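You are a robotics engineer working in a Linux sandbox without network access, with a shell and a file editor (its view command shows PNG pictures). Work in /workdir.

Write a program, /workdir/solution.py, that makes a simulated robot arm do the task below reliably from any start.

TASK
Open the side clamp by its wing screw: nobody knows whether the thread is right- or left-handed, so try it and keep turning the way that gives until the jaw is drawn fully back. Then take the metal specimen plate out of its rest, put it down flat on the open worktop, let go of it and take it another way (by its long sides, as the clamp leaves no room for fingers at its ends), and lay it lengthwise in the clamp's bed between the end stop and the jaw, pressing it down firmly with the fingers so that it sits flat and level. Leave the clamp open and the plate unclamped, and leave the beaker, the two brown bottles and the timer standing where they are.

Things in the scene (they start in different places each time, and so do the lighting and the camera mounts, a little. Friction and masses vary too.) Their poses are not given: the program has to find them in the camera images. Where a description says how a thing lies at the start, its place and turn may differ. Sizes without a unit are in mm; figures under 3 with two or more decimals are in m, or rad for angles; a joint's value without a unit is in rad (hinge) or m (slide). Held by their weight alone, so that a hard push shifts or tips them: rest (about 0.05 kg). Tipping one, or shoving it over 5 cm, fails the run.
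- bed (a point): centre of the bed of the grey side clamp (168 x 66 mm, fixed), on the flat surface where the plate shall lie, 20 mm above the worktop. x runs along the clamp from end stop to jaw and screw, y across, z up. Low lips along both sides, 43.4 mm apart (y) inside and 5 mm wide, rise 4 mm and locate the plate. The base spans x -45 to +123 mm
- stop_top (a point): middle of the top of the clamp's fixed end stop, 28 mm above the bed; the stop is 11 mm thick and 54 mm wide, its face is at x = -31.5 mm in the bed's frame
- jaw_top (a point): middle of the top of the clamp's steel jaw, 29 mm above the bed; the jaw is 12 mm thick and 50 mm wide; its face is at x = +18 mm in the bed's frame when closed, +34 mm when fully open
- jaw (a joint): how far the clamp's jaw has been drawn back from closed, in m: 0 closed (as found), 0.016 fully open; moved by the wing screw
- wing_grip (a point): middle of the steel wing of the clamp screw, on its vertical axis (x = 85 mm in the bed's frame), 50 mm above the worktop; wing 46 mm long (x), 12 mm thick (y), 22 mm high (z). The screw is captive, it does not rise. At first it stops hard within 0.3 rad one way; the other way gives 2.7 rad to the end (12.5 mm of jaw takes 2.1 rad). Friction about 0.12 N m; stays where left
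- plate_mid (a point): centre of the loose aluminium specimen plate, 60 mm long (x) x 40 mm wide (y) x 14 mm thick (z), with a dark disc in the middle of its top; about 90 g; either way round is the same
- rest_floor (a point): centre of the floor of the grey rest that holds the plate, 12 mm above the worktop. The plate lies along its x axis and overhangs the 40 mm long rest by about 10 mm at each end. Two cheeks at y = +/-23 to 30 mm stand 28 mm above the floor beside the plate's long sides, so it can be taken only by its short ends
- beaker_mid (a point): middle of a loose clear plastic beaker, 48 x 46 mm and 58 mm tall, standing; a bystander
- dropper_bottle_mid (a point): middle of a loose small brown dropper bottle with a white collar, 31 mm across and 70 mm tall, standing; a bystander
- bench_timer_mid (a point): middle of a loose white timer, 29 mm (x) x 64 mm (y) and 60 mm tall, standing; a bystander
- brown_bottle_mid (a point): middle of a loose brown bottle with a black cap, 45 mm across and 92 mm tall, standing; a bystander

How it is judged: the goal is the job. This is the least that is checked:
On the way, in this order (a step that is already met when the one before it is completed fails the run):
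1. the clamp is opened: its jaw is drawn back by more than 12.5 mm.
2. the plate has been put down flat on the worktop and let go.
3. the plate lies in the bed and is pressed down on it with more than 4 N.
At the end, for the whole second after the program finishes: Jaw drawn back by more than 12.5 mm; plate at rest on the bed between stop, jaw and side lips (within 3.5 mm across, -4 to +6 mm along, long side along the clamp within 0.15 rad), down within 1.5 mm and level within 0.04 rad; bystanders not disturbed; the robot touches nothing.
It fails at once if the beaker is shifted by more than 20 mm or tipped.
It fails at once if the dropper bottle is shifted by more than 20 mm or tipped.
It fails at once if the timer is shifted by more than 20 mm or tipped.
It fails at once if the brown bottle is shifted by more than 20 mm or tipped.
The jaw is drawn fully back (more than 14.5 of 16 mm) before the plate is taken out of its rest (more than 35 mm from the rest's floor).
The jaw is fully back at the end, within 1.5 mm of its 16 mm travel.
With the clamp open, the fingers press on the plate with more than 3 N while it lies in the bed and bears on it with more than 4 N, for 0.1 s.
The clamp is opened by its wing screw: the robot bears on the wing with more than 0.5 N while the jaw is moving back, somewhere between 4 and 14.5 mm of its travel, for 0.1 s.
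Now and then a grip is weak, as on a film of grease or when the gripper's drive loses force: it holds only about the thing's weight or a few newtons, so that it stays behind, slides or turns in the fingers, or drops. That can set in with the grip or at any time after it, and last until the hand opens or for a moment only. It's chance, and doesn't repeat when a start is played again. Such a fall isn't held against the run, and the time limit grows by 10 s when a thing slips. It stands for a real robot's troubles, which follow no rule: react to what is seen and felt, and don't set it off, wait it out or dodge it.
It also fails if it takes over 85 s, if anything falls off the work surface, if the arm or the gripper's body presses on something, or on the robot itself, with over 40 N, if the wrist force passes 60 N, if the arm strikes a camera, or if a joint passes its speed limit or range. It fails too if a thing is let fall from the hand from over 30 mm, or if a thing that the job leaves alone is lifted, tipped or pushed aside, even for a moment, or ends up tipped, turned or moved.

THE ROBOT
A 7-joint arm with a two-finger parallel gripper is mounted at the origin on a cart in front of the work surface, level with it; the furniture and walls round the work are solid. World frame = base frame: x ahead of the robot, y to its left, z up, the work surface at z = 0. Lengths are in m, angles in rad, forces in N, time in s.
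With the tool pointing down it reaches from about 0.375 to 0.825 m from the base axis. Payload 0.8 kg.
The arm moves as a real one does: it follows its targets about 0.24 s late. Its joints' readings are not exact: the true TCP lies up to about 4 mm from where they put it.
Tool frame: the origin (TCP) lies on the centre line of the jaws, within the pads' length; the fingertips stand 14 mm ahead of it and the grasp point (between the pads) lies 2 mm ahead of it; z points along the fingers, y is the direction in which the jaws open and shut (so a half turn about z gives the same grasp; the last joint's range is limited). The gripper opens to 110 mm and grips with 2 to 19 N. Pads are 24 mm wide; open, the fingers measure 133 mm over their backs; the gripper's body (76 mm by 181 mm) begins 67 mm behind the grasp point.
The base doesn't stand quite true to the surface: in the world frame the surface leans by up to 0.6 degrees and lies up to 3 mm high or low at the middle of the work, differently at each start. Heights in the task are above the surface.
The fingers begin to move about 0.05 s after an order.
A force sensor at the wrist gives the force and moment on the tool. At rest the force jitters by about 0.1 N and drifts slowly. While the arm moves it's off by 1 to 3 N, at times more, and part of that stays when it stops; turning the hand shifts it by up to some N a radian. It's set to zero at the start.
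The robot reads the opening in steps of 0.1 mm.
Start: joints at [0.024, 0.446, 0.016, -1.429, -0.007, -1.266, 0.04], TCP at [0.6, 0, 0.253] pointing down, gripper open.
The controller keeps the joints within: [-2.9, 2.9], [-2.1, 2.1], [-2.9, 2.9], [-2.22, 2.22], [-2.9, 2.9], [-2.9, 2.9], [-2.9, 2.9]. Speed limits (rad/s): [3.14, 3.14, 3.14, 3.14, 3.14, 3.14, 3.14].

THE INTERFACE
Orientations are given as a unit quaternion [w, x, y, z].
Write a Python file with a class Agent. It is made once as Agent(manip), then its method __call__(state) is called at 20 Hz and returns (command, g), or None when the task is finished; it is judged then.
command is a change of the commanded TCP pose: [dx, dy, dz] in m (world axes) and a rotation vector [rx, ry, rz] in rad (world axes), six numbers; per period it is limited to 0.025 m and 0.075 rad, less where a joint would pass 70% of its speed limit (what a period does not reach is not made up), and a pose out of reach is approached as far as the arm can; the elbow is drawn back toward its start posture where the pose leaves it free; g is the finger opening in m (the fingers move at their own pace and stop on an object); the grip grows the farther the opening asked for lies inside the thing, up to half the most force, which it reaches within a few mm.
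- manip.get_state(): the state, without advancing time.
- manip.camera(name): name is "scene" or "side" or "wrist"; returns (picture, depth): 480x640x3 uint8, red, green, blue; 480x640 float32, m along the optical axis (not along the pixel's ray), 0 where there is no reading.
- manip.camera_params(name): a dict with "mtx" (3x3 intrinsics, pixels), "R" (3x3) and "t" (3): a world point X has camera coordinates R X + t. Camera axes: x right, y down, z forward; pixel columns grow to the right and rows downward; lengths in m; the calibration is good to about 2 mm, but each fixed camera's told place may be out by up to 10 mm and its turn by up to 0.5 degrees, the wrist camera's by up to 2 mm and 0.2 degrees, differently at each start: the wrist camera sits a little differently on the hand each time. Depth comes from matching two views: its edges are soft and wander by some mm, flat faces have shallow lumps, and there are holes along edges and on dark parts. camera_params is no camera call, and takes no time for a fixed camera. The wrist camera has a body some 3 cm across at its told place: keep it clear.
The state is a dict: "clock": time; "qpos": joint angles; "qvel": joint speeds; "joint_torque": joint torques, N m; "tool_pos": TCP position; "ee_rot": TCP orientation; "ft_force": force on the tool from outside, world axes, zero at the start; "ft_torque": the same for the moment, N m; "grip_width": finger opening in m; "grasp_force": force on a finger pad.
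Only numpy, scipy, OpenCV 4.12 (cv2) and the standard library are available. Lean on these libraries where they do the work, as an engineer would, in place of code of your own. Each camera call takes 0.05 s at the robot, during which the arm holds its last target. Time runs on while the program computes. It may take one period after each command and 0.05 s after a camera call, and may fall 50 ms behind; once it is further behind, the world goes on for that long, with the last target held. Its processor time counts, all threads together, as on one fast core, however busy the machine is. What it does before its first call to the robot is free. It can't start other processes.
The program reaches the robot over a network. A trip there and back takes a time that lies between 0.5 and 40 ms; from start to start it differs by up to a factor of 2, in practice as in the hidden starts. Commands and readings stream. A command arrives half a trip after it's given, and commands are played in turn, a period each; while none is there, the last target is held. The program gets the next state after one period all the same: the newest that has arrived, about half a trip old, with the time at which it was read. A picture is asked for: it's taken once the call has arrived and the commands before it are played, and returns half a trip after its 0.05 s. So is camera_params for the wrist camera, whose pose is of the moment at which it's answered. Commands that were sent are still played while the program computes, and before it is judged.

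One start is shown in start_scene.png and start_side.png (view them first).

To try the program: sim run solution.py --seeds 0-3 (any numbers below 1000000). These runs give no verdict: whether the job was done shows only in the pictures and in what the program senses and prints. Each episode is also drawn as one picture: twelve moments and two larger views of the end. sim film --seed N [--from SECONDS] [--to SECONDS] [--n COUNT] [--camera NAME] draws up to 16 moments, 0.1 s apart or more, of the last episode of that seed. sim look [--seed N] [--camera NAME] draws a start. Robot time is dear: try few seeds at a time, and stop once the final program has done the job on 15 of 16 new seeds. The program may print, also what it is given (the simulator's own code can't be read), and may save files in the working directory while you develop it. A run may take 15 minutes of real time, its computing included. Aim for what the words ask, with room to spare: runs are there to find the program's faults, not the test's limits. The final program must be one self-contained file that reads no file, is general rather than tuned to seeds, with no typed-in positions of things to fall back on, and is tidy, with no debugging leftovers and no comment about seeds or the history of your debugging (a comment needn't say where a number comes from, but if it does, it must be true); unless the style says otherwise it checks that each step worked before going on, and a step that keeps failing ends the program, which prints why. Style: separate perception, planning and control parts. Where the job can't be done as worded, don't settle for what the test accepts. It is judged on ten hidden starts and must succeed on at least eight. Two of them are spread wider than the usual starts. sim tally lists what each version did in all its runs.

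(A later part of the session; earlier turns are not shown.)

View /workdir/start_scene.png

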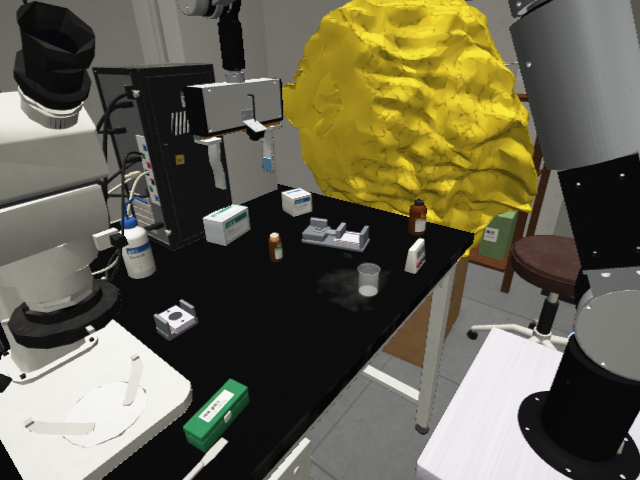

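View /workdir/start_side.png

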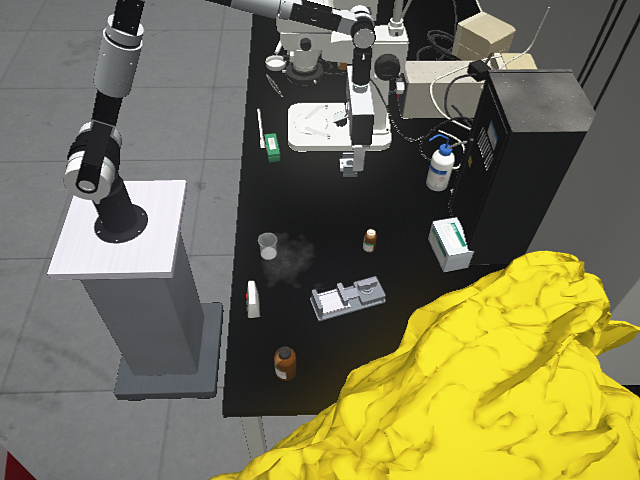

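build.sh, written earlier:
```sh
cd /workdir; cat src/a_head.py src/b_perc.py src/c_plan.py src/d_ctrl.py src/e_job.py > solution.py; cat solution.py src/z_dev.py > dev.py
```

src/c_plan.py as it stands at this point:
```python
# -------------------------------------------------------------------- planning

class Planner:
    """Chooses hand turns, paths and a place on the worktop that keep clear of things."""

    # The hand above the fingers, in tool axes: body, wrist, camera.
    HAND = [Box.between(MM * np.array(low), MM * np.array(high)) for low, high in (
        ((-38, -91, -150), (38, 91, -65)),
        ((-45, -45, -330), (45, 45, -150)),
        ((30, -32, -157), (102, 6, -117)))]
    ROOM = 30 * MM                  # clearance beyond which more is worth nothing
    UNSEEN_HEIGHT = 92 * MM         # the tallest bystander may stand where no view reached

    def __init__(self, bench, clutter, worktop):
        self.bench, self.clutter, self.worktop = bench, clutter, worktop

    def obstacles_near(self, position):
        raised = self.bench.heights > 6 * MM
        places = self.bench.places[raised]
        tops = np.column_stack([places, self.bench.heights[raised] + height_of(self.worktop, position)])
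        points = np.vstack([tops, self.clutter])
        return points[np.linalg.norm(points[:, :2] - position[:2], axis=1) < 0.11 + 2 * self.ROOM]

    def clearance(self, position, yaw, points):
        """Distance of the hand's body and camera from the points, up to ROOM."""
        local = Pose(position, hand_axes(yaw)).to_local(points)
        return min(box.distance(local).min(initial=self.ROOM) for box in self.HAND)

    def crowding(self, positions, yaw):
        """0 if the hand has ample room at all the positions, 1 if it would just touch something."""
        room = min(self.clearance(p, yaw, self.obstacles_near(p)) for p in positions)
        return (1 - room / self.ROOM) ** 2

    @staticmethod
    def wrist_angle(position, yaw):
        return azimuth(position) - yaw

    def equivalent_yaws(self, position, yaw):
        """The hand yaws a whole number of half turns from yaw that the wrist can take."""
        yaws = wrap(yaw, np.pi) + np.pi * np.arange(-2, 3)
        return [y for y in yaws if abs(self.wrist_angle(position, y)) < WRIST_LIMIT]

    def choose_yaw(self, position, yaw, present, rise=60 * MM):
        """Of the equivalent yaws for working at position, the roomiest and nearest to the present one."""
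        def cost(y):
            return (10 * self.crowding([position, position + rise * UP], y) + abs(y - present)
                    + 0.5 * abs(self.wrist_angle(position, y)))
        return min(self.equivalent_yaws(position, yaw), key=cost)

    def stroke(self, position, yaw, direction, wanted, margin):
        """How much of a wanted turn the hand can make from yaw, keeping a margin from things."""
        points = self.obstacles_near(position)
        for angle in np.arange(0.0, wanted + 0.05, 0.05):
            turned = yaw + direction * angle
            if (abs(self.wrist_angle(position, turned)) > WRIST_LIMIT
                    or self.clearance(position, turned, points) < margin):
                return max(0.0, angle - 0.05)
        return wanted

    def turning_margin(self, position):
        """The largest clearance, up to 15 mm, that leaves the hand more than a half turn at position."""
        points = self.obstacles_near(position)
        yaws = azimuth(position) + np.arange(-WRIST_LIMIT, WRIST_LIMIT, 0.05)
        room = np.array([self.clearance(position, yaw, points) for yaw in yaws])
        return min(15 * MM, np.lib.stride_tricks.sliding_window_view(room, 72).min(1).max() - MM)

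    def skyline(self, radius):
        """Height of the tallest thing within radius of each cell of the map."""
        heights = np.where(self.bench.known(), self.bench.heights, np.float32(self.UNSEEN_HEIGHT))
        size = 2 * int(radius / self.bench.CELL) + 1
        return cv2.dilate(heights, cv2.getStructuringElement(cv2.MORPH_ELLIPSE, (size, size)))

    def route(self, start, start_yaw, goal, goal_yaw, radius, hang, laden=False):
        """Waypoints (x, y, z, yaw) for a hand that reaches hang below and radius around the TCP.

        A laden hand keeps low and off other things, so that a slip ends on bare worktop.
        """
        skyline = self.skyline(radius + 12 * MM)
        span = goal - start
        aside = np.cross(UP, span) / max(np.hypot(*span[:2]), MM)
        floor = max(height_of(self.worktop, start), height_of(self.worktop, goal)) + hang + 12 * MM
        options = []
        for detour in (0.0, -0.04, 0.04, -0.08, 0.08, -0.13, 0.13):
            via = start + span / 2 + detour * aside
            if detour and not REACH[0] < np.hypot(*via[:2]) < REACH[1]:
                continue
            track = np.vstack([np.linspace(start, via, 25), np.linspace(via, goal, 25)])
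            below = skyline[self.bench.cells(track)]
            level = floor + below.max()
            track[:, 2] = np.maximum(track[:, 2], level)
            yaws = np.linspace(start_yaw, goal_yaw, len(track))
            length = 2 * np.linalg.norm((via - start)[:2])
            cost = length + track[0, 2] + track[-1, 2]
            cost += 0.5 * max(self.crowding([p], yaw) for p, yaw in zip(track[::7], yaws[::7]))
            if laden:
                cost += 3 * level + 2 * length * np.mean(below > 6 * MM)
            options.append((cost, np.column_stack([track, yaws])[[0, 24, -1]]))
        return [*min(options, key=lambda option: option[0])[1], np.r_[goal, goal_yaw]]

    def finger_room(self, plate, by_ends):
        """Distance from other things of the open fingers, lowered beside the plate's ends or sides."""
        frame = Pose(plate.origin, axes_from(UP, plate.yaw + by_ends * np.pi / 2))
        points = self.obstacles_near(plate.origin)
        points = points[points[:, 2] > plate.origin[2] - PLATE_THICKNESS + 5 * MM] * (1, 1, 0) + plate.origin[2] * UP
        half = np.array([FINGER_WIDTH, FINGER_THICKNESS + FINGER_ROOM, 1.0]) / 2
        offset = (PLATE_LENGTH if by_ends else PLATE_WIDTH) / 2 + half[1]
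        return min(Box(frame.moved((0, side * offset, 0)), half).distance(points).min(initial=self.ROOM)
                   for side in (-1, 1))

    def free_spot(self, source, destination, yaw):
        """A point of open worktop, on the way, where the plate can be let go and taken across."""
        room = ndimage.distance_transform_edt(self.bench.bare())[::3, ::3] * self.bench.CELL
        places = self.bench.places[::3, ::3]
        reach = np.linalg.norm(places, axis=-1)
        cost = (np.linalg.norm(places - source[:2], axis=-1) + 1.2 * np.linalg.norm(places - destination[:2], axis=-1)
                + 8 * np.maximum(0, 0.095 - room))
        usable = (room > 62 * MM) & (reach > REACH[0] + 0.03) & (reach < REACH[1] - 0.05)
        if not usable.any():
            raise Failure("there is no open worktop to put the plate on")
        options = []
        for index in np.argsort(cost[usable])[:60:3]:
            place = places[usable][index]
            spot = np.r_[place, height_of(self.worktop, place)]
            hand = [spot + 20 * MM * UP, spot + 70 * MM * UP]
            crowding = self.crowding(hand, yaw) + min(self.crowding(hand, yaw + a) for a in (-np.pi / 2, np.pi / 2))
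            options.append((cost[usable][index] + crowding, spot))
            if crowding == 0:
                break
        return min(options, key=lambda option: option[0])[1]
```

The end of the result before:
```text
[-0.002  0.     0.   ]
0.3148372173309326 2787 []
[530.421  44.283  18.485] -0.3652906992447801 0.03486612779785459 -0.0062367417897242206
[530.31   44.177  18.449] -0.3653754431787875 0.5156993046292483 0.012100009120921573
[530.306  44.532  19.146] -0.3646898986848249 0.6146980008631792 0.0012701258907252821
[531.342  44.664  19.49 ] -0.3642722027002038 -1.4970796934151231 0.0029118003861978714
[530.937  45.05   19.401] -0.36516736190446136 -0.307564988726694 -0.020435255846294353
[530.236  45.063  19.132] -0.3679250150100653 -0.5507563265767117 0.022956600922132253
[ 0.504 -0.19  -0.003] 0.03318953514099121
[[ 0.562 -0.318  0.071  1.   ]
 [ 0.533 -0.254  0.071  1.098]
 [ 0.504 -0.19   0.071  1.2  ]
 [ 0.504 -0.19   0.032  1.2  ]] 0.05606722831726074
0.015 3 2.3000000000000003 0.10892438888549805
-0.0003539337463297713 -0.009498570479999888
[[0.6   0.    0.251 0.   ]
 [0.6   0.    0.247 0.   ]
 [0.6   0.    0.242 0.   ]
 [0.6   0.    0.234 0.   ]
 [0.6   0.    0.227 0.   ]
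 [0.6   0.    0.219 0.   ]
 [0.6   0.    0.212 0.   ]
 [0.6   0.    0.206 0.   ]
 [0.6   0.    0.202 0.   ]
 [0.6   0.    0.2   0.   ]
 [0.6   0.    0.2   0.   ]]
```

```bash
cd /workdir; python3 - <<'E'
s=open('/workdir/src/c_plan.py').read()
s=s.replace('''        points = points[points[:, 2] > plate.origin[2] - PLATE_THICKNESS + 5 * MM] * (1, 1, 0) + plate.origin[2] * UP
''','''        points = points[points[:, 2] > plate.origin[2] - PLATE_THICKNESS + 5 * MM] * (1, 1, 0) + plate.origin[2] * UP
        points = points[plate_box(plate).distance(points) > 5 * MM]
''')
open('/workdir/src/c_plan.py','w').write(s)
E
sh build.sh; sim run dev.py --seeds 2
cat > lg.py <<'E'
import pickle,sys,glob,os,numpy as np
from scipy.spatial.transform import Rotation as Rot
np.set_printoptions(precision=1,suppress=True,linewidth=220,sign=' ',formatter={'float':lambda v:'%6.1f'%v})
f=glob.glob(f'data/run_{sys.argv[1]}*')[0] if sys.argv[1]!='last' else max(glob.glob('data/run_*'),key=os.path.getmtime)
d=pickle.load(open(f,'rb'))
if len(sys.argv)==2:
    last=None
    for st,t,g,n in d['log']:
        if n!=last: print('%.2f'%st['clock'],n); last=n
else:
    a,b,k=float(sys.argv[2]),float(sys.argv[3]),int(sys.argv[4])
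    for st,t,g,n in [l for l in d['log'] if a<=l[0]['clock']<=b][::k]:
        R=Rot.from_quat(st['ee_rot'],scalar_first=True).as_matrix();y=np.arctan2(R[1,0],R[0,0]);y=t[3]+(y-t[3]+np.pi)%(2*np.pi)-np.pi
        print('%.2f'%st['clock'],t[:3]*1e3,(st['tool_pos']-t[:3])*1e3,'yaw %.2f %.2f q7 %.2f'%(t[3],y,st['qpos'][6]),'F',st['ft_force'],'Tz %.3f w %.1f/%.0f gf %.1f'%(st['ft_torque'][2],st['grip_width']*1e3,g*1e3,st['grasp_force']),n.split('/')[-1])
E
python3 lg.py last
```

```text
seed 2: ran (36.13 s, 1.07 s of it while the program computed)
  peaks (forces smoothed over 0.04 s; joint_speed as a share of its limit): {'wrist_N': 27.24, 'joint_speed': 0.41}
  printed:
      1.8 s  found the clamp and the plate
     10.4 s  turn ended 'stop': jaw back 16.1 mm by the wing, 16.4 mm by sight
          obs 12.6 tool [ 1.1  0.6 49. ] tilt 0.012 bed [ 161.1 -327.4    6.3] yaw -0.264 [529.8  45.2  19.7]
     14.3 s  took the plate by its ends
          obs 16.7 tool [-0.4  0.3  3.3] tilt 0.013 bed [  64.5 -239.4   11.9] yaw 0.000 [529.8  45.2  19.7]
     18.4 s  put the plate on the worktop
          obs 20.8 tool [-3.9  1.4 51.4] tilt 0.015 bed [  62.4 -240.9   -6.4] yaw -0.001 [529.8  45.2  19.7]
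     22.5 s  took the plate by its long sides
          obs 25.8 tool [1.5 0.3 4.6] tilt 0.010 bed [ 0.2  1.7 52.3] yaw 0.002 [531.7  43.4  18.7]
          obs 27.4 tool [1.5 0.3 4.6] tilt 0.010 bed [ 2.5 -0.2 20.7] yaw -0.001 [530.6  44.1  18.7]
     30.0 s  laid the plate in the bed
          obs 30.8 tool [ 2.1 -0.2 20.3] tilt 0.011 bed [ 1.4  0.1 14.2] yaw 0.001 [530.8  44.2  19.2]
          obs 34.4 tool [-1.1  1.  62.6] tilt 0.011 bed [ 0.1 -0.5 14.1] yaw 0.020 [530.5  44.1  19.2]
     34.4 s  pressed the plate: +0.1 mm along, -0.5 mm across, top 14.1 mm above the bed
     34.4 s  done
    saved 5343_95 mount [-1.86  0.43  0.  ]
seed 2 drawn, picture: /workdir/pics/film_4_2.png
1 run
0.00 survey/move
1.44 survey/settle
1.79 open_clamp/inspect_clamp/go/move
3.39 open_clamp/inspect_clamp/settle
3.84 open_clamp/work_wing/move
4.33 open_clamp/work_wing/descend
5.23 open_clamp/work_wing/settle
5.28 open_clamp/work_wing/grip
5.68 open_clamp/work_wing/twist/mean_reading
5.83 open_clamp/work_wing/twist
9.08 open_clamp/work_wing/twist/move
9.18 open_clamp/set_fingers
9.43 open_clamp/rise/move
9.78 open_clamp/inspect_clamp/go/move
10.08 open_clamp/inspect_clamp/settle
10.43 seat_plate/approach_plate/go/move
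12.08 seat_plate/approach_plate/settle
12.63 seat_plate/pick/move
13.00 seat_plate/pick/descend
13.90 seat_plate/pick/settle
13.95 seat_plate/pick/grip
14.30 seat_plate/pick/rise/move
14.95 seat_plate/put_on_worktop/go/rise/move
15.15 seat_plate/put_on_worktop/go/move
16.15 seat_plate/put_on_worktop/settle
16.70 seat_plate/put_on_worktop/touch_down/mean_reading
16.97 seat_plate/put_on_worktop/touch_down
18.17 seat_plate/put_on_worktop/let_go/set_fingers
18.37 seat_plate/put_on_worktop/rise/move
18.67 seat_plate/approach_plate/go/move
20.02 seat_plate/approach_plate/settle
20.82 seat_plate/pick/move
21.23 seat_plate/pick/descend
22.12 seat_plate/pick/settle
22.18 seat_plate/pick/grip
22.52 seat_plate/pick/rise/move
22.82 seat_plate/lay_in_bed/go/rise/move
23.32 seat_plate/lay_in_bed/go/move
24.68 seat_plate/lay_in_bed/settle
25.77 seat_plate/lay_in_bed/move
26.07 seat_plate/lay_in_bed/settle
26.17 seat_plate/lay_in_bed/descend
27.32 seat_plate/lay_in_bed/settle
27.37 seat_plate/lay_in_bed/move
27.69 seat_plate/lay_in_bed/settle
28.79 seat_plate/lay_in_bed/touch_down/mean_reading
28.94 seat_plate/lay_in_bed/touch_down
29.84 seat_plate/lay_in_bed/let_go/set_fingers
30.04 seat_plate/lay_in_bed/rise/move
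30.34 seat_plate/lay_in_bed/settle
30.79 seat_plate/press_plate/move
31.17 seat_plate/press_plate/set_fingers
31.47 seat_plate/press_plate/press/mean_reading
31.62 seat_plate/press_plate/press/touch_down/mean_reading
31.77 seat_plate/press_plate/press/touch_down
32.82 seat_plate/press_plate/press
33.37 seat_plate/press_plate/rise/move
34.07 seat_plate/press_plate/settle
34.42
```

```bash
cd /workdir; python3 lg.py last 5.2 9.6 2; echo; python3 lg.py last 13.8 15.4 2; echo; python3 lg.py last 17 18.7 2;echo; python3 lg.py last 25.5 30.4 2; echo; python3 lg.py last 32.3 34.1 1
```

View /workdir/pics/film_4_2.png

```text
5.23 [ 609.8   13.8   56.2] [  -0.0   -0.1    0.4] yaw -0.35 -0.35 q7 0.40 F [   0.0   -0.0   -0.1] Tz -0.002 w 34.0/34 gf 0.0 settle
5.33 [ 609.8   13.8   56.2] [   0.1   -0.0    0.0] yaw -0.35 -0.35 q7 0.40 F [  -0.0   -0.1   -0.1] Tz 0.001 w 34.0/0 gf 0.0 grip
5.43 [ 609.8   13.8   56.2] [   0.1   -0.0   -0.2] yaw -0.35 -0.35 q7 0.40 F [  -0.1    0.0    0.2] Tz 0.001 w 29.2/0 gf 0.0 grip
5.53 [ 609.8   13.8   56.2] [   0.1    0.0   -0.3] yaw -0.35 -0.35 q7 0.40 F [  -0.2   -0.1    0.2] Tz -0.004 w 16.3/0 gf 0.0 grip
5.63 [ 609.8   13.8   56.2] [   0.2    0.2   -0.3] yaw -0.35 -0.35 q7 0.40 F [  -0.6    0.5    1.7] Tz -0.095 w 12.2/0 gf 9.4 grip
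5.73 [ 609.8   13.8   56.2] [   0.2    0.2   -0.3] yaw -0.35 -0.35 q7 0.40 F [  -0.9    0.4    2.1] Tz -0.100 w 12.2/0 gf 9.4 mean_reading
5.83 [ 609.8   13.8   56.2] [   0.2    0.2   -0.3] yaw -0.34 -0.35 q7 0.40 F [  -1.5    0.5    3.0] Tz -0.101 w 12.2/0 gf 9.4 twist
5.93 [ 609.8   13.8   56.2] [   0.2    0.2   -0.3] yaw -0.29 -0.35 q7 0.40 F [  -2.0    0.5    3.9] Tz -0.100 w 12.2/0 gf 9.4 twist
6.03 [ 609.8   13.8   56.2] [   0.2    0.2   -0.4] yaw -0.23 -0.35 q7 0.40 F [  -3.5    1.2    7.1] Tz -0.140 w 12.2/0 gf 9.5 twist
6.13 [ 609.7   13.8   56.2] [   0.3    0.2   -0.5] yaw -0.17 -0.32 q7 0.38 F [  -5.5    1.4   14.4] Tz -0.151 w 12.2/0 gf 9.5 twist
6.23 [ 609.7   13.8   56.2] [   0.3    0.2   -0.5] yaw -0.11 -0.28 q7 0.34 F [  -5.7    1.2   14.4] Tz -0.151 w 12.2/0 gf 9.5 twist
6.33 [ 609.7   13.8   56.2] [   0.3    0.2   -0.5] yaw -0.05 -0.23 q7 0.30 F [  -5.1    1.5   13.6] Tz -0.157 w 12.2/0 gf 9.5 twist
6.43 [ 609.7   13.8   56.2] [   0.3    0.1   -0.5] yaw 0.01 -0.18 q7 0.25 F [  -4.3    1.1   13.3] Tz -0.154 w 12.2/0 gf 9.5 twist
6.53 [ 609.7   13.8   56.2] [   0.2    0.1   -0.5] yaw 0.07 -0.12 q7 0.20 F [  -3.5    0.6   13.5] Tz -0.141 w 12.2/0 gf 9.5 twist
6.63 [ 609.7   13.8   56.2] [   0.2    0.1   -0.5] yaw 0.13 -0.06 q7 0.15 F [  -5.4    0.5   13.3] Tz -0.147 w 12.2/0 gf 9.5 twist
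6.73 [ 609.7   13.8   56.2] [   0.2    0.0   -0.5] yaw 0.20 0.00 q7 0.10 F [  -3.8    1.3   13.2] Tz -0.138 w 12.2/0 gf 9.5 twist
6.83 [ 609.7   13.8   56.2] [   0.2    0.0   -0.5] yaw 0.31 0.06 q7 0.05 F [  -4.1    1.0   13.9] Tz -0.144 w 12.2/0 gf 9.5 twist
6.93 [ 609.7   13.8   56.2] [   0.2   -0.0   -0.5] yaw 0.44 0.13 q7 -0.01 F [  -4.5    1.0   14.4] Tz -0.146 w 12.2/0 gf 9.5 twist
7.03 [ 609.7   13.8   56.2] [   0.2   -0.1   -0.5] yaw 0.57 0.21 q7 -0.08 F [  -4.8    1.5   13.8] Tz -0.143 w 12.2/0 gf 9.5 twist
7.13 [ 609.7   13.8   56.2] [   0.2   -0.1   -0.5] yaw 0.70 0.31 q7 -0.18 F [  -3.6    0.7   14.0] Tz -0.135 w 12.2/0 gf 9.5 twist
7.23 [ 609.7   13.8   56.2] [   0.2   -0.2   -0.6] yaw 0.83 0.43 q7 -0.28 F [  -4.9    0.7   14.5] Tz -0.141 w 12.1/0 gf 9.5 twist
7.33 [ 609.6   13.8   56.2] [   0.3   -0.2   -0.6] yaw 0.96 0.56 q7 -0.39 F [  -5.9    1.0   14.0] Tz -0.142 w 12.1/0 gf 9.5 twist
7.43 [ 609.6   13.8   56.2] [   0.3   -0.3   -0.6] yaw 1.09 0.68 q7 -0.50 F [  -6.0   -0.4   15.3] Tz -0.122 w 12.1/0 gf 9.5 twist
7.53 [ 609.6   13.8   56.2] [   0.3   -0.3   -0.6] yaw 1.22 0.81 q7 -0.62 F [  -5.1    0.3   14.8] Tz -0.126 w 12.1/0 gf 9.5 twist
7.63 [ 609.6   13.8   56.2] [   0.4   -0.4   -0.6] yaw 1.35 0.94 q7 -0.73 F [  -5.0    0.0   14.4] Tz -0.122 w 12.1/0 gf 9.5 twist
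7.73 [ 609.6   13.8   56.2] [   0.4   -0.4   -0.6] yaw 1.48 1.07 q7 -0.85 F [  -5.7    0.1   13.3] Tz -0.123 w 12.1/0 gf 9.5 twist
7.83 [ 609.5   13.8   56.2] [   0.5   -0.5   -0.7] yaw 1.61 1.20 q7 -0.97 F [  -5.9   -1.6   13.7] Tz -0.120 w 12.1/0 gf 9.5 twist
7.93 [ 609.5   13.8   56.2] [   0.5   -0.5   -0.7] yaw 1.74 1.33 q7 -1.08 F [  -5.8   -0.2   13.8] Tz -0.113 w 12.1/0 gf 9.5 twist
8.03 [ 609.5   13.8   56.2] [   0.6   -0.5   -0.7] yaw 1.87 1.46 q7 -1.20 F [  -5.3    0.5   14.2] Tz -0.103 w 12.1/0 gf 9.5 twist
8.13 [ 609.5   13.8   56.2] [   0.6   -0.5   -0.7] yaw 2.00 1.59 q7 -1.32 F [  -4.7    0.2   14.2] Tz -0.111 w 12.1/0 gf 9.5 twist
8.23 [ 609.5   13.8   56.2] [   0.7   -0.5   -0.7] yaw 2.13 1.72 q7 -1.44 F [  -4.5    0.0   13.3] Tz -0.106 w 12.1/0 gf 9.5 twist
8.33 [ 609.5   13.8   56.2] [   0.7   -0.5   -0.7] yaw 2.26 1.85 q7 -1.56 F [  -4.0    0.1   12.1] Tz -0.112 w 12.1/0 gf 9.5 twist
8.43 [ 609.5   13.8   56.2] [   0.8   -0.5   -0.7] yaw 2.32 1.98 q7 -1.68 F [  -2.5   -0.7    8.9] Tz -0.118 w 12.1/0 gf 9.5 twist
8.53 [ 609.5   13.8   56.2] [   0.8   -0.5   -0.7] yaw 2.38 2.11 q7 -1.79 F [  -0.8    0.3    6.5] Tz -0.124 w 12.1/0 gf 9.5 twist
8.63 [ 609.5   13.8   56.2] [   0.8   -0.5   -0.6] yaw 2.44 2.21 q7 -1.89 F [  -0.6   -0.4    3.9] Tz -0.126 w 12.1/0 gf 9.5 twist
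8.73 [ 609.5   13.8   56.2] [   0.8   -0.5   -0.6] yaw 2.50 2.29 q7 -1.97 F [   0.6   -0.3    2.3] Tz -0.124 w 12.1/0 gf 9.5 twist
8.83 [ 609.5   13.8   56.2] [   0.8   -0.5   -0.7] yaw 2.56 2.36 q7 -2.04 F [  -0.7   -0.2    2.7] Tz -0.287 w 12.3/0 gf 9.7 twist
8.93 [ 609.5   13.8   56.2] [   0.8   -0.5   -0.7] yaw 2.62 2.42 q7 -2.10 F [   1.3   -0.1    0.6] Tz -0.355 w 13.5/0 gf 10.4 twist
9.03 [ 609.5   13.8   56.2] [   0.8   -0.5   -0.7] yaw 2.65 2.49 q7 -2.16 F [   0.3    0.6    1.1] Tz -0.392 w 14.9/0 gf 11.2 twist
9.13 [ 609.5   13.8   56.2] [   0.9   -0.6   -0.7] yaw 2.52 2.55 q7 -2.22 F [   2.5   -1.3   -1.0] Tz -0.439 w 16.2/0 gf 12.3 move
9.23 [ 609.5   13.8   56.2] [   0.7   -0.4   -0.8] yaw 2.52 2.59 q7 -2.27 F [   2.3   -0.5    3.5] Tz -0.453 w 17.3/34 gf 12.8 set_fingers
9.33 [ 609.5   13.8   56.2] [  -1.2   -0.0   -2.0] yaw 2.52 2.58 q7 -2.27 F [   1.3    0.4    0.5] Tz 0.007 w 22.1/34 gf 0.0 set_fingers
9.43 [ 609.5   13.8   58.1] [  -4.0   -0.3   -5.6] yaw 2.52 2.55 q7 -2.25 F [   0.3    0.8    0.3] Tz -0.000 w 32.0/34 gf 0.0 move
9.53 [ 609.5   13.8   67.4] [  -3.4   -0.2  -14.7] yaw 2.52 2.53 q7 -2.25 F [   0.1   -0.1   -0.1] Tz 0.011 w 33.8/34 gf 0.0 move

13.80 [ 563.7 -318.1   26.4] [  -0.2    0.1    1.7] yaw 0.94 0.94 q7 -1.47 F [  -0.1   -0.2   -0.0] Tz 0.007 w 76.0/76 gf 0.0 descend
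13.90 [ 563.7 -318.1   26.4] [  -0.0    0.0    0.5] yaw 0.94 0.94 q7 -1.47 F [   0.3    0.2    0.1] Tz 0.006 w 76.0/76 gf 0.0 settle
14.00 [ 563.7 -318.1   26.4] [   0.1   -0.1    0.0] yaw 0.94 0.94 q7 -1.47 F [   0.0   -0.1    0.0] Tz 0.000 w 76.0/45 gf 0.0 grip
14.10 [ 563.7 -318.1   26.4] [   0.0   -0.0   -0.4] yaw 0.94 0.94 q7 -1.46 F [   0.4   -0.0    0.1] Tz 0.001 w 71.2/45 gf 0.0 grip
14.20 [ 563.7 -318.1   26.4] [  -0.1    0.0   -0.8] yaw 0.94 0.94 q7 -1.46 F [  -0.4    0.3    0.6] Tz 0.003 w 59.9/45 gf 9.5 grip
14.30 [ 563.7 -318.1   27.3] [   0.1   -0.1   -1.7] yaw 0.94 0.94 q7 -1.46 F [  -0.8    1.4    6.3] Tz 0.003 w 59.9/45 gf 9.5 move
14.40 [ 563.7 -318.1   31.7] [   0.2   -0.2   -6.1] yaw 0.94 0.94 q7 -1.46 F [  -1.6    1.8   10.0] Tz 0.001 w 59.9/45 gf 9.5 move
14.50 [ 563.7 -318.1   38.7] [   0.3   -0.4  -13.1] yaw 0.94 0.94 q7 -1.46 F [  -1.4    1.1    7.0] Tz -0.001 w 59.9/45 gf 9.5 move
14.60 [ 563.7 -318.1   45.7] [   0.0   -0.1  -20.0] yaw 0.94 0.94 q7 -1.45 F [  -0.0    0.2   -1.1] Tz 0.002 w 59.9/45 gf 9.5 move
14.70 [ 563.7 -318.1   52.7] [  -1.4    0.9  -24.2] yaw 0.94 0.94 q7 -1.45 F [   0.4    0.3   -0.9] Tz 0.000 w 59.9/45 gf 9.5 move
14.80 [ 563.7 -318.1   57.3] [  -2.0    1.2  -22.4] yaw 0.94 0.94 q7 -1.45 F [  -0.4    0.0   -1.1] Tz -0.005 w 59.9/45 gf 9.5 move
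14.90 [ 563.7 -318.1   58.4] [  -2.9    1.5  -16.7] yaw 0.94 0.94 q7 -1.45 F [   0.1    0.0   -0.9] Tz 0.000 w 59.9/45 gf 9.5 move
15.00 [ 563.7 -318.1   61.0] [  -2.8    1.4  -12.7] yaw 0.94 0.94 q7 -1.45 F [  -0.6   -0.0   -1.0] Tz -0.003 w 59.9/45 gf 9.5 move
15.10 [ 563.7 -318.1   63.6] [  -1.5    0.7  -10.0] yaw 0.94 0.94 q7 -1.45 F [  -1.0    0.9   -0.8] Tz 0.000 w 59.9/45 gf 9.5 move
15.20 [ 562.1 -314.9   66.3] [   0.8   -2.7   -9.4] yaw 0.95 0.94 q7 -1.44 F [   0.3    0.8   -1.3] Tz 0.003 w 59.9/45 gf 9.5 move
15.30 [ 556.7 -304.3   69.0] [   6.5  -13.4   -9.3] yaw 0.97 0.94 q7 -1.44 F [  -0.2    0.2   -1.0] Tz 0.008 w 59.9/45 gf 9.5 move
15.40 [ 547.4 -286.3   71.6] [  16.3  -31.1   -8.6] yaw 1.01 0.94 q7 -1.44 F [  -0.3    0.2   -1.2] Tz 0.009 w 59.9/45 gf 9.5 move

17.02 [ 504.0 -202.0   29.7] [   0.3    0.3    2.6] yaw 1.21 1.21 q7 -1.55 F [   0.2    0.1   -1.0] Tz 0.001 w 59.9/45 gf 9.5 touch_down
17.12 [ 504.0 -202.0   26.7] [   0.2    0.2    5.5] yaw 1.21 1.21 q7 -1.55 F [   0.0    0.4   -1.1] Tz 0.006 w 59.9/45 gf 9.5 touch_down
17.22 [ 504.0 -202.0   23.7] [   0.3    0.0    7.5] yaw 1.21 1.21 q7 -1.55 F [  -0.1    0.4   -1.1] Tz -0.004 w 59.9/45 gf 9.5 touch_down
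17.32 [ 504.0 -202.0   20.7] [   0.3   -0.0    8.3] yaw 1.21 1.21 q7 -1.56 F [   0.2    0.5   -0.7] Tz 0.005 w 59.9/45 gf 9.5 touch_down
17.42 [ 504.0 -202.0   18.3] [  -0.0    0.1    7.9] yaw 1.21 1.21 q7 -1.56 F [   0.0    0.5   -1.0] Tz -0.003 w 59.9/45 gf 9.5 touch_down
17.52 [ 504.0 -202.0   16.8] [  -0.1    0.1    6.5] yaw 1.21 1.21 q7 -1.56 F [   0.1    0.2   -1.0] Tz 0.003 w 59.9/45 gf 9.5 touch_down
17.62 [ 504.0 -202.0   15.8] [  -0.1    0.1    4.8] yaw 1.21 1.21 q7 -1.56 F [   0.1   -0.1   -0.5] Tz 0.003 w 59.9/45 gf 9.5 touch_down
17.72 [ 504.0 -202.0   15.2] [  -0.1    0.1    3.2] yaw 1.21 1.21 q7 -1.56 F [   0.0   -0.1   -1.3] Tz -0.001 w 59.9/45 gf 9.5 touch_down
17.82 [ 504.0 -202.0   14.8] [  -0.0    0.0    2.0] yaw 1.21 1.21 q7 -1.56 F [   0.3    0.1   -1.1] Tz 0.001 w 59.9/45 gf 9.5 touch_down
17.92 [ 504.0 -202.0   14.4] [  -0.0    0.0    1.4] yaw 1.21 1.21 q7 -1.56 F [  -0.2   -0.2   -0.9] Tz 0.000 w 59.9/45 gf 9.5 touch_down
18.02 [ 504.0 -202.0   14.0] [   0.0    0.0    1.0] yaw 1.21 1.21 q7 -1.56 F [  -0.3   -0.2   -0.8] Tz 0.004 w 59.9/45 gf 9.5 touch_down
18.12 [ 504.0 -202.0   14.6] [   0.1   -0.0    0.0] yaw 1.21 1.21 q7 -1.56 F [  -0.2    0.4    2.0] Tz 0.009 w 59.9/45 gf 9.5 touch_down
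18.22 [ 504.0 -202.0   14.6] [   0.2   -0.1   -0.0] yaw 1.21 1.21 q7 -1.56 F [  -0.8    1.0    4.4] Tz -0.000 w 59.9/72 gf 9.5 set_fingers
18.32 [ 504.0 -202.0   14.6] [   0.2   -0.1   -0.4] yaw 1.21 1.21 q7 -1.56 F [   0.5    0.2    0.1] Tz 0.009 w 64.7/72 gf 0.0 set_fingers
18.42 [ 504.0 -202.0   20.2] [   0.0   -0.0   -6.4] yaw 1.21 1.21 q7 -1.56 F [  -0.1    0.0    0.1] Tz 0.008 w 71.0/72 gf 0.0 move
18.52 [ 504.0 -202.0   30.3] [  -0.1    0.0  -16.4] yaw 1.21 1.21 q7 -1.56 F [  -0.0    0.4    0.1] Tz 0.008 w 71.8/72 gf 0.0 move
18.62 [ 504.0 -202.0   34.7] [  -1.3    0.4  -20.8] yaw 1.21 1.21 q7 -1.56 F [  -0.3   -0.1   -0.4] Tz 0.004 w 71.8/72 gf 0.0 move

25.52 [ 531.1   44.6   76.2] [   0.1    1.1   -0.4] yaw -0.36 -0.36 q7 0.44 F [  -0.2   -0.2   -0.9] Tz 0.002 w 39.9/25 gf 9.5 settle
25.62 [ 531.1   44.6   76.2] [   0.2    1.5   -0.5] yaw -0.36 -0.36 q7 0.44 F [  -0.2    0.1   -1.1] Tz -0.001 w 39.9/25 gf 9.5 settle
25.73 [ 531.1   44.6   76.2] [   0.3    1.5   -0.5] yaw -0.36 -0.36 q7 0.44 F [  -0.2   -0.2   -0.9] Tz 0.008 w 39.9/25 gf 9.5 settle
26.02 [ 531.7   43.7   75.2] [   0.1    1.2    0.4] yaw -0.37 -0.36 q7 0.45 F [  -0.1   -0.3   -0.9] Tz 0.006 w 39.9/25 gf 9.5 move
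26.12 [ 531.7   43.7   75.2] [   0.1    1.0    0.3] yaw -0.37 -0.36 q7 0.45 F [  -0.1   -0.3   -0.9] Tz -0.000 w 39.9/25 gf 9.5 settle
26.22 [ 531.7   43.7   73.7] [   0.3    0.7    1.8] yaw -0.37 -0.36 q7 0.45 F [  -0.2   -0.1   -1.1] Tz 0.004 w 39.9/25 gf 9.5 descend
26.32 [ 531.7   43.7   70.2] [   0.6    0.3    5.3] yaw -0.37 -0.36 q7 0.45 F [  -0.1   -0.2   -1.2] Tz 0.008 w 39.9/25 gf 9.5 descend
26.42 [ 531.7   43.7   65.2] [   1.1    0.2   10.2] yaw -0.37 -0.37 q7 0.45 F [  -0.0    0.1   -0.8] Tz 0.003 w 39.9/25 gf 9.5 descend
26.52 [ 531.7   43.7   60.2] [   1.9    0.3   14.0] yaw -0.37 -0.37 q7 0.45 F [  -0.0   -0.1   -1.0] Tz -0.011 w 39.9/25 gf 9.5 descend
26.62 [ 531.7   43.7   55.2] [   2.3    0.3   15.5] yaw -0.37 -0.37 q7 0.45 F [   0.6   -0.1   -1.1] Tz 0.002 w 39.9/25 gf 9.5 descend
26.72 [ 531.7   43.7   50.2] [   1.3    0.2   15.4] yaw -0.37 -0.37 q7 0.45 F [  -0.0    0.1   -1.2] Tz -0.005 w 39.9/25 gf 9.5 descend
26.82 [ 531.7   43.7   46.3] [   0.7    0.1   14.0] yaw -0.37 -0.37 q7 0.45 F [  -0.3   -0.4   -0.4] Tz -0.001 w 39.9/25 gf 9.5 descend
26.92 [ 531.7   43.7   44.5] [   0.4    0.0   10.8] yaw -0.37 -0.37 q7 0.45 F [  -0.7   -0.2   -1.4] Tz 0.003 w 39.9/25 gf 9.5 descend
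27.02 [ 531.7   43.7   44.3] [   0.1    0.0    6.3] yaw -0.37 -0.37 q7 0.45 F [  -0.4    0.3   -1.9] Tz 0.001 w 39.9/25 gf 9.5 descend
27.12 [ 531.7   43.7   44.3] [  -0.0    0.0    2.8] yaw -0.37 -0.37 q7 0.45 F [  -0.3    0.1   -1.7] Tz 0.000 w 39.9/25 gf 9.5 descend
27.22 [ 531.7   43.7   44.3] [  -0.1    0.0    0.9] yaw -0.37 -0.37 q7 0.45 F [   0.2   -0.1   -1.7] Tz 0.002 w 39.9/25 gf 9.5 descend
27.32 [ 531.7   43.7   44.3] [   0.0   -0.0    0.1] yaw -0.37 -0.37 q7 0.45 F [   0.1   -0.0   -1.1] Tz -0.011 w 39.9/25 gf 9.5 settle
27.64 [ 530.6   44.4   44.3] [   1.1   -0.7   -0.4] yaw -0.36 -0.37 q7 0.45 F [  -0.0   -0.1   -1.0] Tz -0.007 w 39.9/25 gf 9.5 move
27.74 [ 530.6   44.4   44.3] [   1.1   -0.7   -0.4] yaw -0.36 -0.37 q7 0.45 F [  -0.0    0.1   -0.8] Tz -0.002 w 39.9/25 gf 9.5 settle
27.84 [ 530.6   44.4   44.3] [   0.7   -0.7   -0.7] yaw -0.36 -0.37 q7 0.45 F [  -0.5   -0.2   -1.3] Tz -0.008 w 39.9/25 gf 9.5 settle
27.94 [ 530.6   44.4   44.3] [   0.1   -0.6   -1.0] yaw -0.36 -0.37 q7 0.45 F [  -0.1    0.0   -1.2] Tz -0.002 w 39.9/25 gf 9.5 settle
28.04 [ 530.6   44.4   44.3] [  -0.1   -0.5   -1.2] yaw -0.36 -0.37 q7 0.45 F [   0.0   -0.4   -1.1] Tz -0.004 w 39.9/25 gf 9.5 settle
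28.14 [ 530.6   44.4   44.3] [  -0.2   -0.3   -1.3] yaw -0.36 -0.37 q7 0.45 F [  -0.1   -0.2   -1.0] Tz 0.004 w 39.9/25 gf 9.5 settle
28.24 [ 530.6   44.4   44.3] [  -0.2   -0.2   -1.4] yaw -0.36 -0.36 q7 0.45 F [   0.0   -0.1   -1.0] Tz 0.005 w 39.9/25 gf 9.5 settle
28.34 [ 530.6   44.4   44.3] [  -0.3   -0.0   -1.4] yaw -0.36 -0.36 q7 0.45 F [   0.0   -0.3   -0.9] Tz 0.002 w 39.9/25 gf 9.5 settle
28.44 [ 530.6   44.4   44.3] [  -0.3    0.2   -1.5] yaw -0.36 -0.36 q7 0.45 F [  -0.0   -0.0   -1.2] Tz 0.000 w 39.9/25 gf 9.5 settle
28.54 [ 530.6   44.4   44.3] [  -0.4    0.3   -1.5] yaw -0.36 -0.36 q7 0.45 F [   0.2    0.0   -1.0] Tz 0.003 w 39.9/25 gf 9.5 settle
28.64 [ 530.6   44.4   44.3] [  -0.4    0.4   -1.5] yaw -0.36 -0.36 q7 0.45 F [   0.2   -0.2   -1.0] Tz 0.001 w 39.9/25 gf 9.5 settle
28.74 [ 530.6   44.4   44.3] [  -0.3    0.2   -1.2] yaw -0.36 -0.36 q7 0.45 F [   0.3   -0.0   -0.8] Tz 0.005 w 39.9/25 gf 9.5 settle
28.84 [ 530.6   44.4   44.3] [  -0.1    0.1   -0.9] yaw -0.36 -0.36 q7 0.45 F [   0.2   -0.2   -0.9] Tz 0.007 w 39.9/25 gf 9.5 mean_reading
28.94 [ 530.6   44.4   42.9] [  -0.1    0.0    0.7] yaw -0.36 -0.36 q7 0.45 F [  -0.1    0.0   -1.1] Tz -0.001 w 39.9/25 gf 9.5 touch_down
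29.04 [ 530.6   44.4   40.9] [  -0.0   -0.0    2.8] yaw -0.36 -0.36 q7 0.45 F [  -0.1   -0.2   -0.9] Tz 0.002 w 39.9/25 gf 9.5 touch_down
29.14 [ 530.6   44.4   39.6] [   0.2    0.0    4.0] yaw -0.36 -0.36 q7 0.45 F [  -0.1   -0.3   -1.1] Tz 0.000 w 39.9/25 gf 9.5 touch_down
29.24 [ 530.6   44.4   38.8] [   0.5    0.1    4.6] yaw -0.36 -0.36 q7 0.45 F [  -0.2   -0.4   -0.7] Tz -0.003 w 39.9/25 gf 9.5 touch_down
29.34 [ 530.6   44.4   38.3] [   0.9    0.1    4.8] yaw -0.36 -0.36 q7 0.45 F [   0.2   -0.1   -0.9] Tz -0.003 w 39.9/25 gf 9.5 touch_down
29.44 [ 530.6   44.4   37.9] [   0.8    0.1    3.7] yaw -0.36 -0.36 q7 0.45 F [   0.1   -0.1   -0.6] Tz 0.004 w 39.9/25 gf 9.5 touch_down
29.54 [ 530.6   44.4   37.5] [   0.4    0.1    2.4] yaw -0.36 -0.36 q7 0.45 F [   0.4    0.4   -0.8] Tz 0.004 w 39.9/25 gf 9.5 touch_down
29.64 [ 530.6   44.4   37.1] [   0.2    0.0    1.5] yaw -0.36 -0.36 q7 0.45 F [   0.0   -0.3   -0.9] Tz -0.002 w 39.9/25 gf 9.5 touch_down
29.74 [ 530.6   44.4   36.7] [   0.1    0.0    1.1] yaw -0.36 -0.36 q7 0.45 F [  -0.3    0.0   -1.0] Tz -0.008 w 39.9/25 gf 9.6 touch_down
29.84 [ 530.6   44.4   37.8] [   0.1    0.0   -0.0] yaw -0.36 -0.36 q7 0.45 F [  -1.6    0.0    3.5] Tz 0.033 w 39.9/52 gf 12.0 set_fingers
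29.94 [ 530.6   44.4   37.8] [   0.1   -0.2   -0.0] yaw -0.36 -0.36 q7 0.45 F [  -4.4   -2.6    7.2] Tz 0.089 w 40.5/52 gf 3.6 set_fingers
30.04 [ 530.6   44.4   39.6] [  -1.4   -4.1   -1.9] yaw -0.36 -0.37 q7 0.45 F [ -10.5   -8.9   21.0] Tz 0.196 w 49.2/52 gf 10.5 move
30.14 [ 530.6   44.4   47.6] [  -1.8   -5.1   -9.8] yaw -0.36 -0.37 q7 0.45 F [ -11.8   -8.2   23.7] Tz 0.251 w 51.5/52 gf 11.8 move
30.24 [ 530.6   44.4   54.2] [  -1.9   -5.2  -16.4] yaw -0.36 -0.37 q7 0.45 F [  -8.3   -8.0   14.8] Tz 0.175 w 51.7/52 gf 7.3 move
30.34 [ 530.6   44.4   54.7] [  -1.6   -3.6  -16.3] yaw -0.36 -0.37 q7 0.45 F [   0.5   -0.3    0.0] Tz -0.006 w 51.9/52 gf 0.0 settle

32.32 [ 532.2   43.7   47.5] [   1.3    0.2    1.8] yaw -0.36 -0.36 q7 0.46 F [  -0.0    0.3    0.1] Tz -0.001 w 10.1/10 gf 0.0 touch_down
32.37 [ 532.2   43.7   47.3] [   1.4    0.2    1.7] yaw -0.36 -0.36 q7 0.46 F [   0.1    0.1    0.1] Tz -0.004 w 10.1/10 gf 0.0 touch_down
32.42 [ 532.2   43.7   47.1] [   1.5    0.2    1.6] yaw -0.36 -0.36 q7 0.46 F [   0.0    0.0    0.2] Tz -0.004 w 10.1/10 gf 0.0 touch_down
32.47 [ 532.2   43.7   46.9] [   1.6    0.2    1.6] yaw -0.36 -0.36 q7 0.46 F [  -0.2   -0.1   -0.1] Tz 0.006 w 10.1/10 gf 0.0 touch_down
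32.52 [ 532.2   43.7   46.7] [   1.7    0.2    1.6] yaw -0.36 -0.36 q7 0.46 F [  -0.2   -0.0    0.1] Tz 0.007 w 10.1/10 gf 0.0 touch_down
32.57 [ 532.2   43.7   46.5] [   1.7    0.2    1.7] yaw -0.36 -0.36 q7 0.46 F [  -0.1   -0.1   -0.0] Tz -0.001 w 10.1/10 gf 0.0 touch_down
32.62 [ 532.2   43.7   46.3] [   1.8    0.2    1.7] yaw -0.36 -0.36 q7 0.46 F [  -0.2   -0.2    0.1] Tz -0.000 w 10.1/10 gf 0.0 touch_down
32.67 [ 532.2   43.7   46.1] [   1.9    0.2    1.7] yaw -0.36 -0.36 q7 0.46 F [  -0.3   -0.2    0.1] Tz -0.000 w 10.1/10 gf 0.0 touch_down
32.72 [ 532.2   43.7   45.9] [   1.9    0.2    1.8] yaw -0.36 -0.36 q7 0.46 F [  -0.7   -0.0    1.7] Tz 0.007 w 10.1/10 gf 0.8 touch_down
32.77 [ 532.2   43.7   47.6] [   1.9    0.2    0.0] yaw -0.36 -0.36 q7 0.46 F [  -0.8    0.1    3.6] Tz 0.004 w 10.1/10 gf 1.7 touch_down
32.82 [ 532.2   43.7   47.6] [   1.9    0.2    0.0] yaw -0.36 -0.36 q7 0.46 F [  -1.1    0.1    5.9] Tz 0.013 w 10.1/10 gf 2.9 press
32.87 [ 532.2   43.7   47.5] [   1.9    0.2    0.1] yaw -0.36 -0.36 q7 0.46 F [  -1.5    0.2    7.2] Tz 0.010 w 10.1/10 gf 3.6 press
32.92 [ 532.2   43.7   47.5] [   1.9    0.2    0.1] yaw -0.36 -0.36 q7 0.46 F [  -1.7    0.2    7.5] Tz 0.007 w 10.1/10 gf 3.7 press
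32.97 [ 532.2   43.7   47.5] [   1.9    0.2    0.1] yaw -0.36 -0.36 q7 0.46 F [  -1.6    0.3    7.3] Tz 0.011 w 10.1/10 gf 3.7 press
33.02 [ 532.2   43.7   47.4] [   1.9    0.2    0.2] yaw -0.36 -0.36 q7 0.46 F [  -1.7    0.3    7.5] Tz 0.011 w 10.1/10 gf 3.7 press
33.07 [ 532.2   43.7   47.4] [   1.9    0.2    0.2] yaw -0.36 -0.36 q7 0.46 F [  -1.6    0.2    7.5] Tz 0.011 w 10.1/10 gf 3.7 press
33.12 [ 532.2   43.7   47.4] [   1.9    0.2    0.2] yaw -0.36 -0.36 q7 0.46 F [  -1.7    0.3    7.4] Tz 0.011 w 10.1/10 gf 3.7 press
33.17 [ 532.2   43.7   47.3] [   1.9    0.2    0.3] yaw -0.36 -0.36 q7 0.46 F [  -1.7    0.2    7.5] Tz 0.010 w 10.1/10 gf 3.7 press
33.22 [ 532.2   43.7   47.3] [   1.9    0.3    0.3] yaw -0.36 -0.36 q7 0.46 F [  -1.8    0.3    7.6] Tz 0.006 w 10.1/10 gf 3.7 press
33.27 [ 532.2   43.7   47.2] [   1.9    0.3    0.4] yaw -0.36 -0.36 q7 0.46 F [  -1.7    0.1    7.7] Tz 0.013 w 10.1/10 gf 3.7 press
33.32 [ 532.2   43.7   47.2] [   1.9    0.3    0.4] yaw -0.36 -0.36 q7 0.46 F [  -1.8    0.3    7.5] Tz 0.016 w 10.1/10 gf 3.8 press
33.37 [ 532.2   43.7   49.1] [   1.9    0.3   -1.5] yaw -0.36 -0.36 q7 0.46 F [  -1.7    0.1    7.6] Tz 0.006 w 10.1/10 gf 3.8 move
33.42 [ 532.2   43.7   51.1] [   1.9    0.2   -3.5] yaw -0.36 -0.36 q7 0.46 F [  -1.6   -0.0    7.7] Tz 0.007 w 10.1/10 gf 3.8 move
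33.47 [ 532.2   43.7   53.1] [   1.9    0.3   -5.5] yaw -0.36 -0.36 q7 0.46 F [  -1.7    0.1    7.7] Tz 0.001 w 10.1/10 gf 3.8 move
33.52 [ 532.2   43.7   55.2] [   1.9    0.3   -7.6] yaw -0.36 -0.36 q7 0.46 F [  -1.3    0.0    7.4] Tz 0.006 w 10.1/10 gf 3.6 move
33.57 [ 532.2   43.7   55.3] [   1.9    0.3   -7.7] yaw -0.36 -0.36 q7 0.46 F [  -0.2    0.1    6.1] Tz -0.007 w 10.1/10 gf 3.1 move
33.62 [ 532.2   43.7   57.2] [   1.7    0.2   -9.6] yaw -0.36 -0.36 q7 0.46 F [   1.1    0.0    5.3] Tz -0.012 w 10.1/60 gf 2.6 move
33.67 [ 532.2   43.7   60.9] [   0.7    0.1  -13.2] yaw -0.36 -0.36 q7 0.46 F [  -0.2    0.1    0.4] Tz 0.002 w 10.1/60 gf 0.1 move
33.72 [ 532.2   43.7   66.6] [  -0.1    0.1  -18.2] yaw -0.36 -0.36 q7 0.46 F [  -0.4   -0.5   -0.1] Tz -0.002 w 10.6/60 gf 0.0 move
33.77 [ 532.2   43.7   74.1] [  -0.5    0.1  -24.6] yaw -0.36 -0.36 q7 0.46 F [  -0.3   -0.3   -0.0] Tz 0.008 w 14.9/60 gf 0.0 move
33.82 [ 532.2   43.7   81.6] [  -1.0    0.0  -30.5] yaw -0.36 -0.36 q7 0.46 F [  -0.4   -0.0   -0.1] Tz 0.001 w 20.9/60 gf 0.0 move
33.87 [ 532.2   43.7   88.3] [  -1.6   -0.1  -35.1] yaw -0.36 -0.36 q7 0.46 F [  -0.7   -0.0   -0.5] Tz -0.007 w 27.7/60 gf 0.0 move
33.92 [ 532.2   43.7   93.2] [  -2.6   -0.2  -37.0] yaw -0.36 -0.36 q7 0.46 F [  -1.0   -0.5   -1.2] Tz 0.006 w 34.7/60 gf 0.0 move
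33.97 [ 532.2   43.7   96.2] [  -3.8   -0.3  -36.1] yaw -0.36 -0.36 q7 0.46 F [   0.3   -1.5   -1.1] Tz 0.007 w 41.7/60 gf 0.0 move
34.02 [ 532.2   43.7   97.3] [  -4.2   -0.3  -32.0] yaw -0.36 -0.36 q7 0.46 F [  -1.1   -0.2   -0.6] Tz -0.006 w 48.8/60 gf 0.0 move
34.07 [ 532.2   43.7   97.3] [  -3.5   -0.1  -25.7] yaw -0.36 -0.36 q7 0.46 F [   0.5    0.3    1.2] Tz -0.004 w 55.5/60 gf 0.0 settle
```

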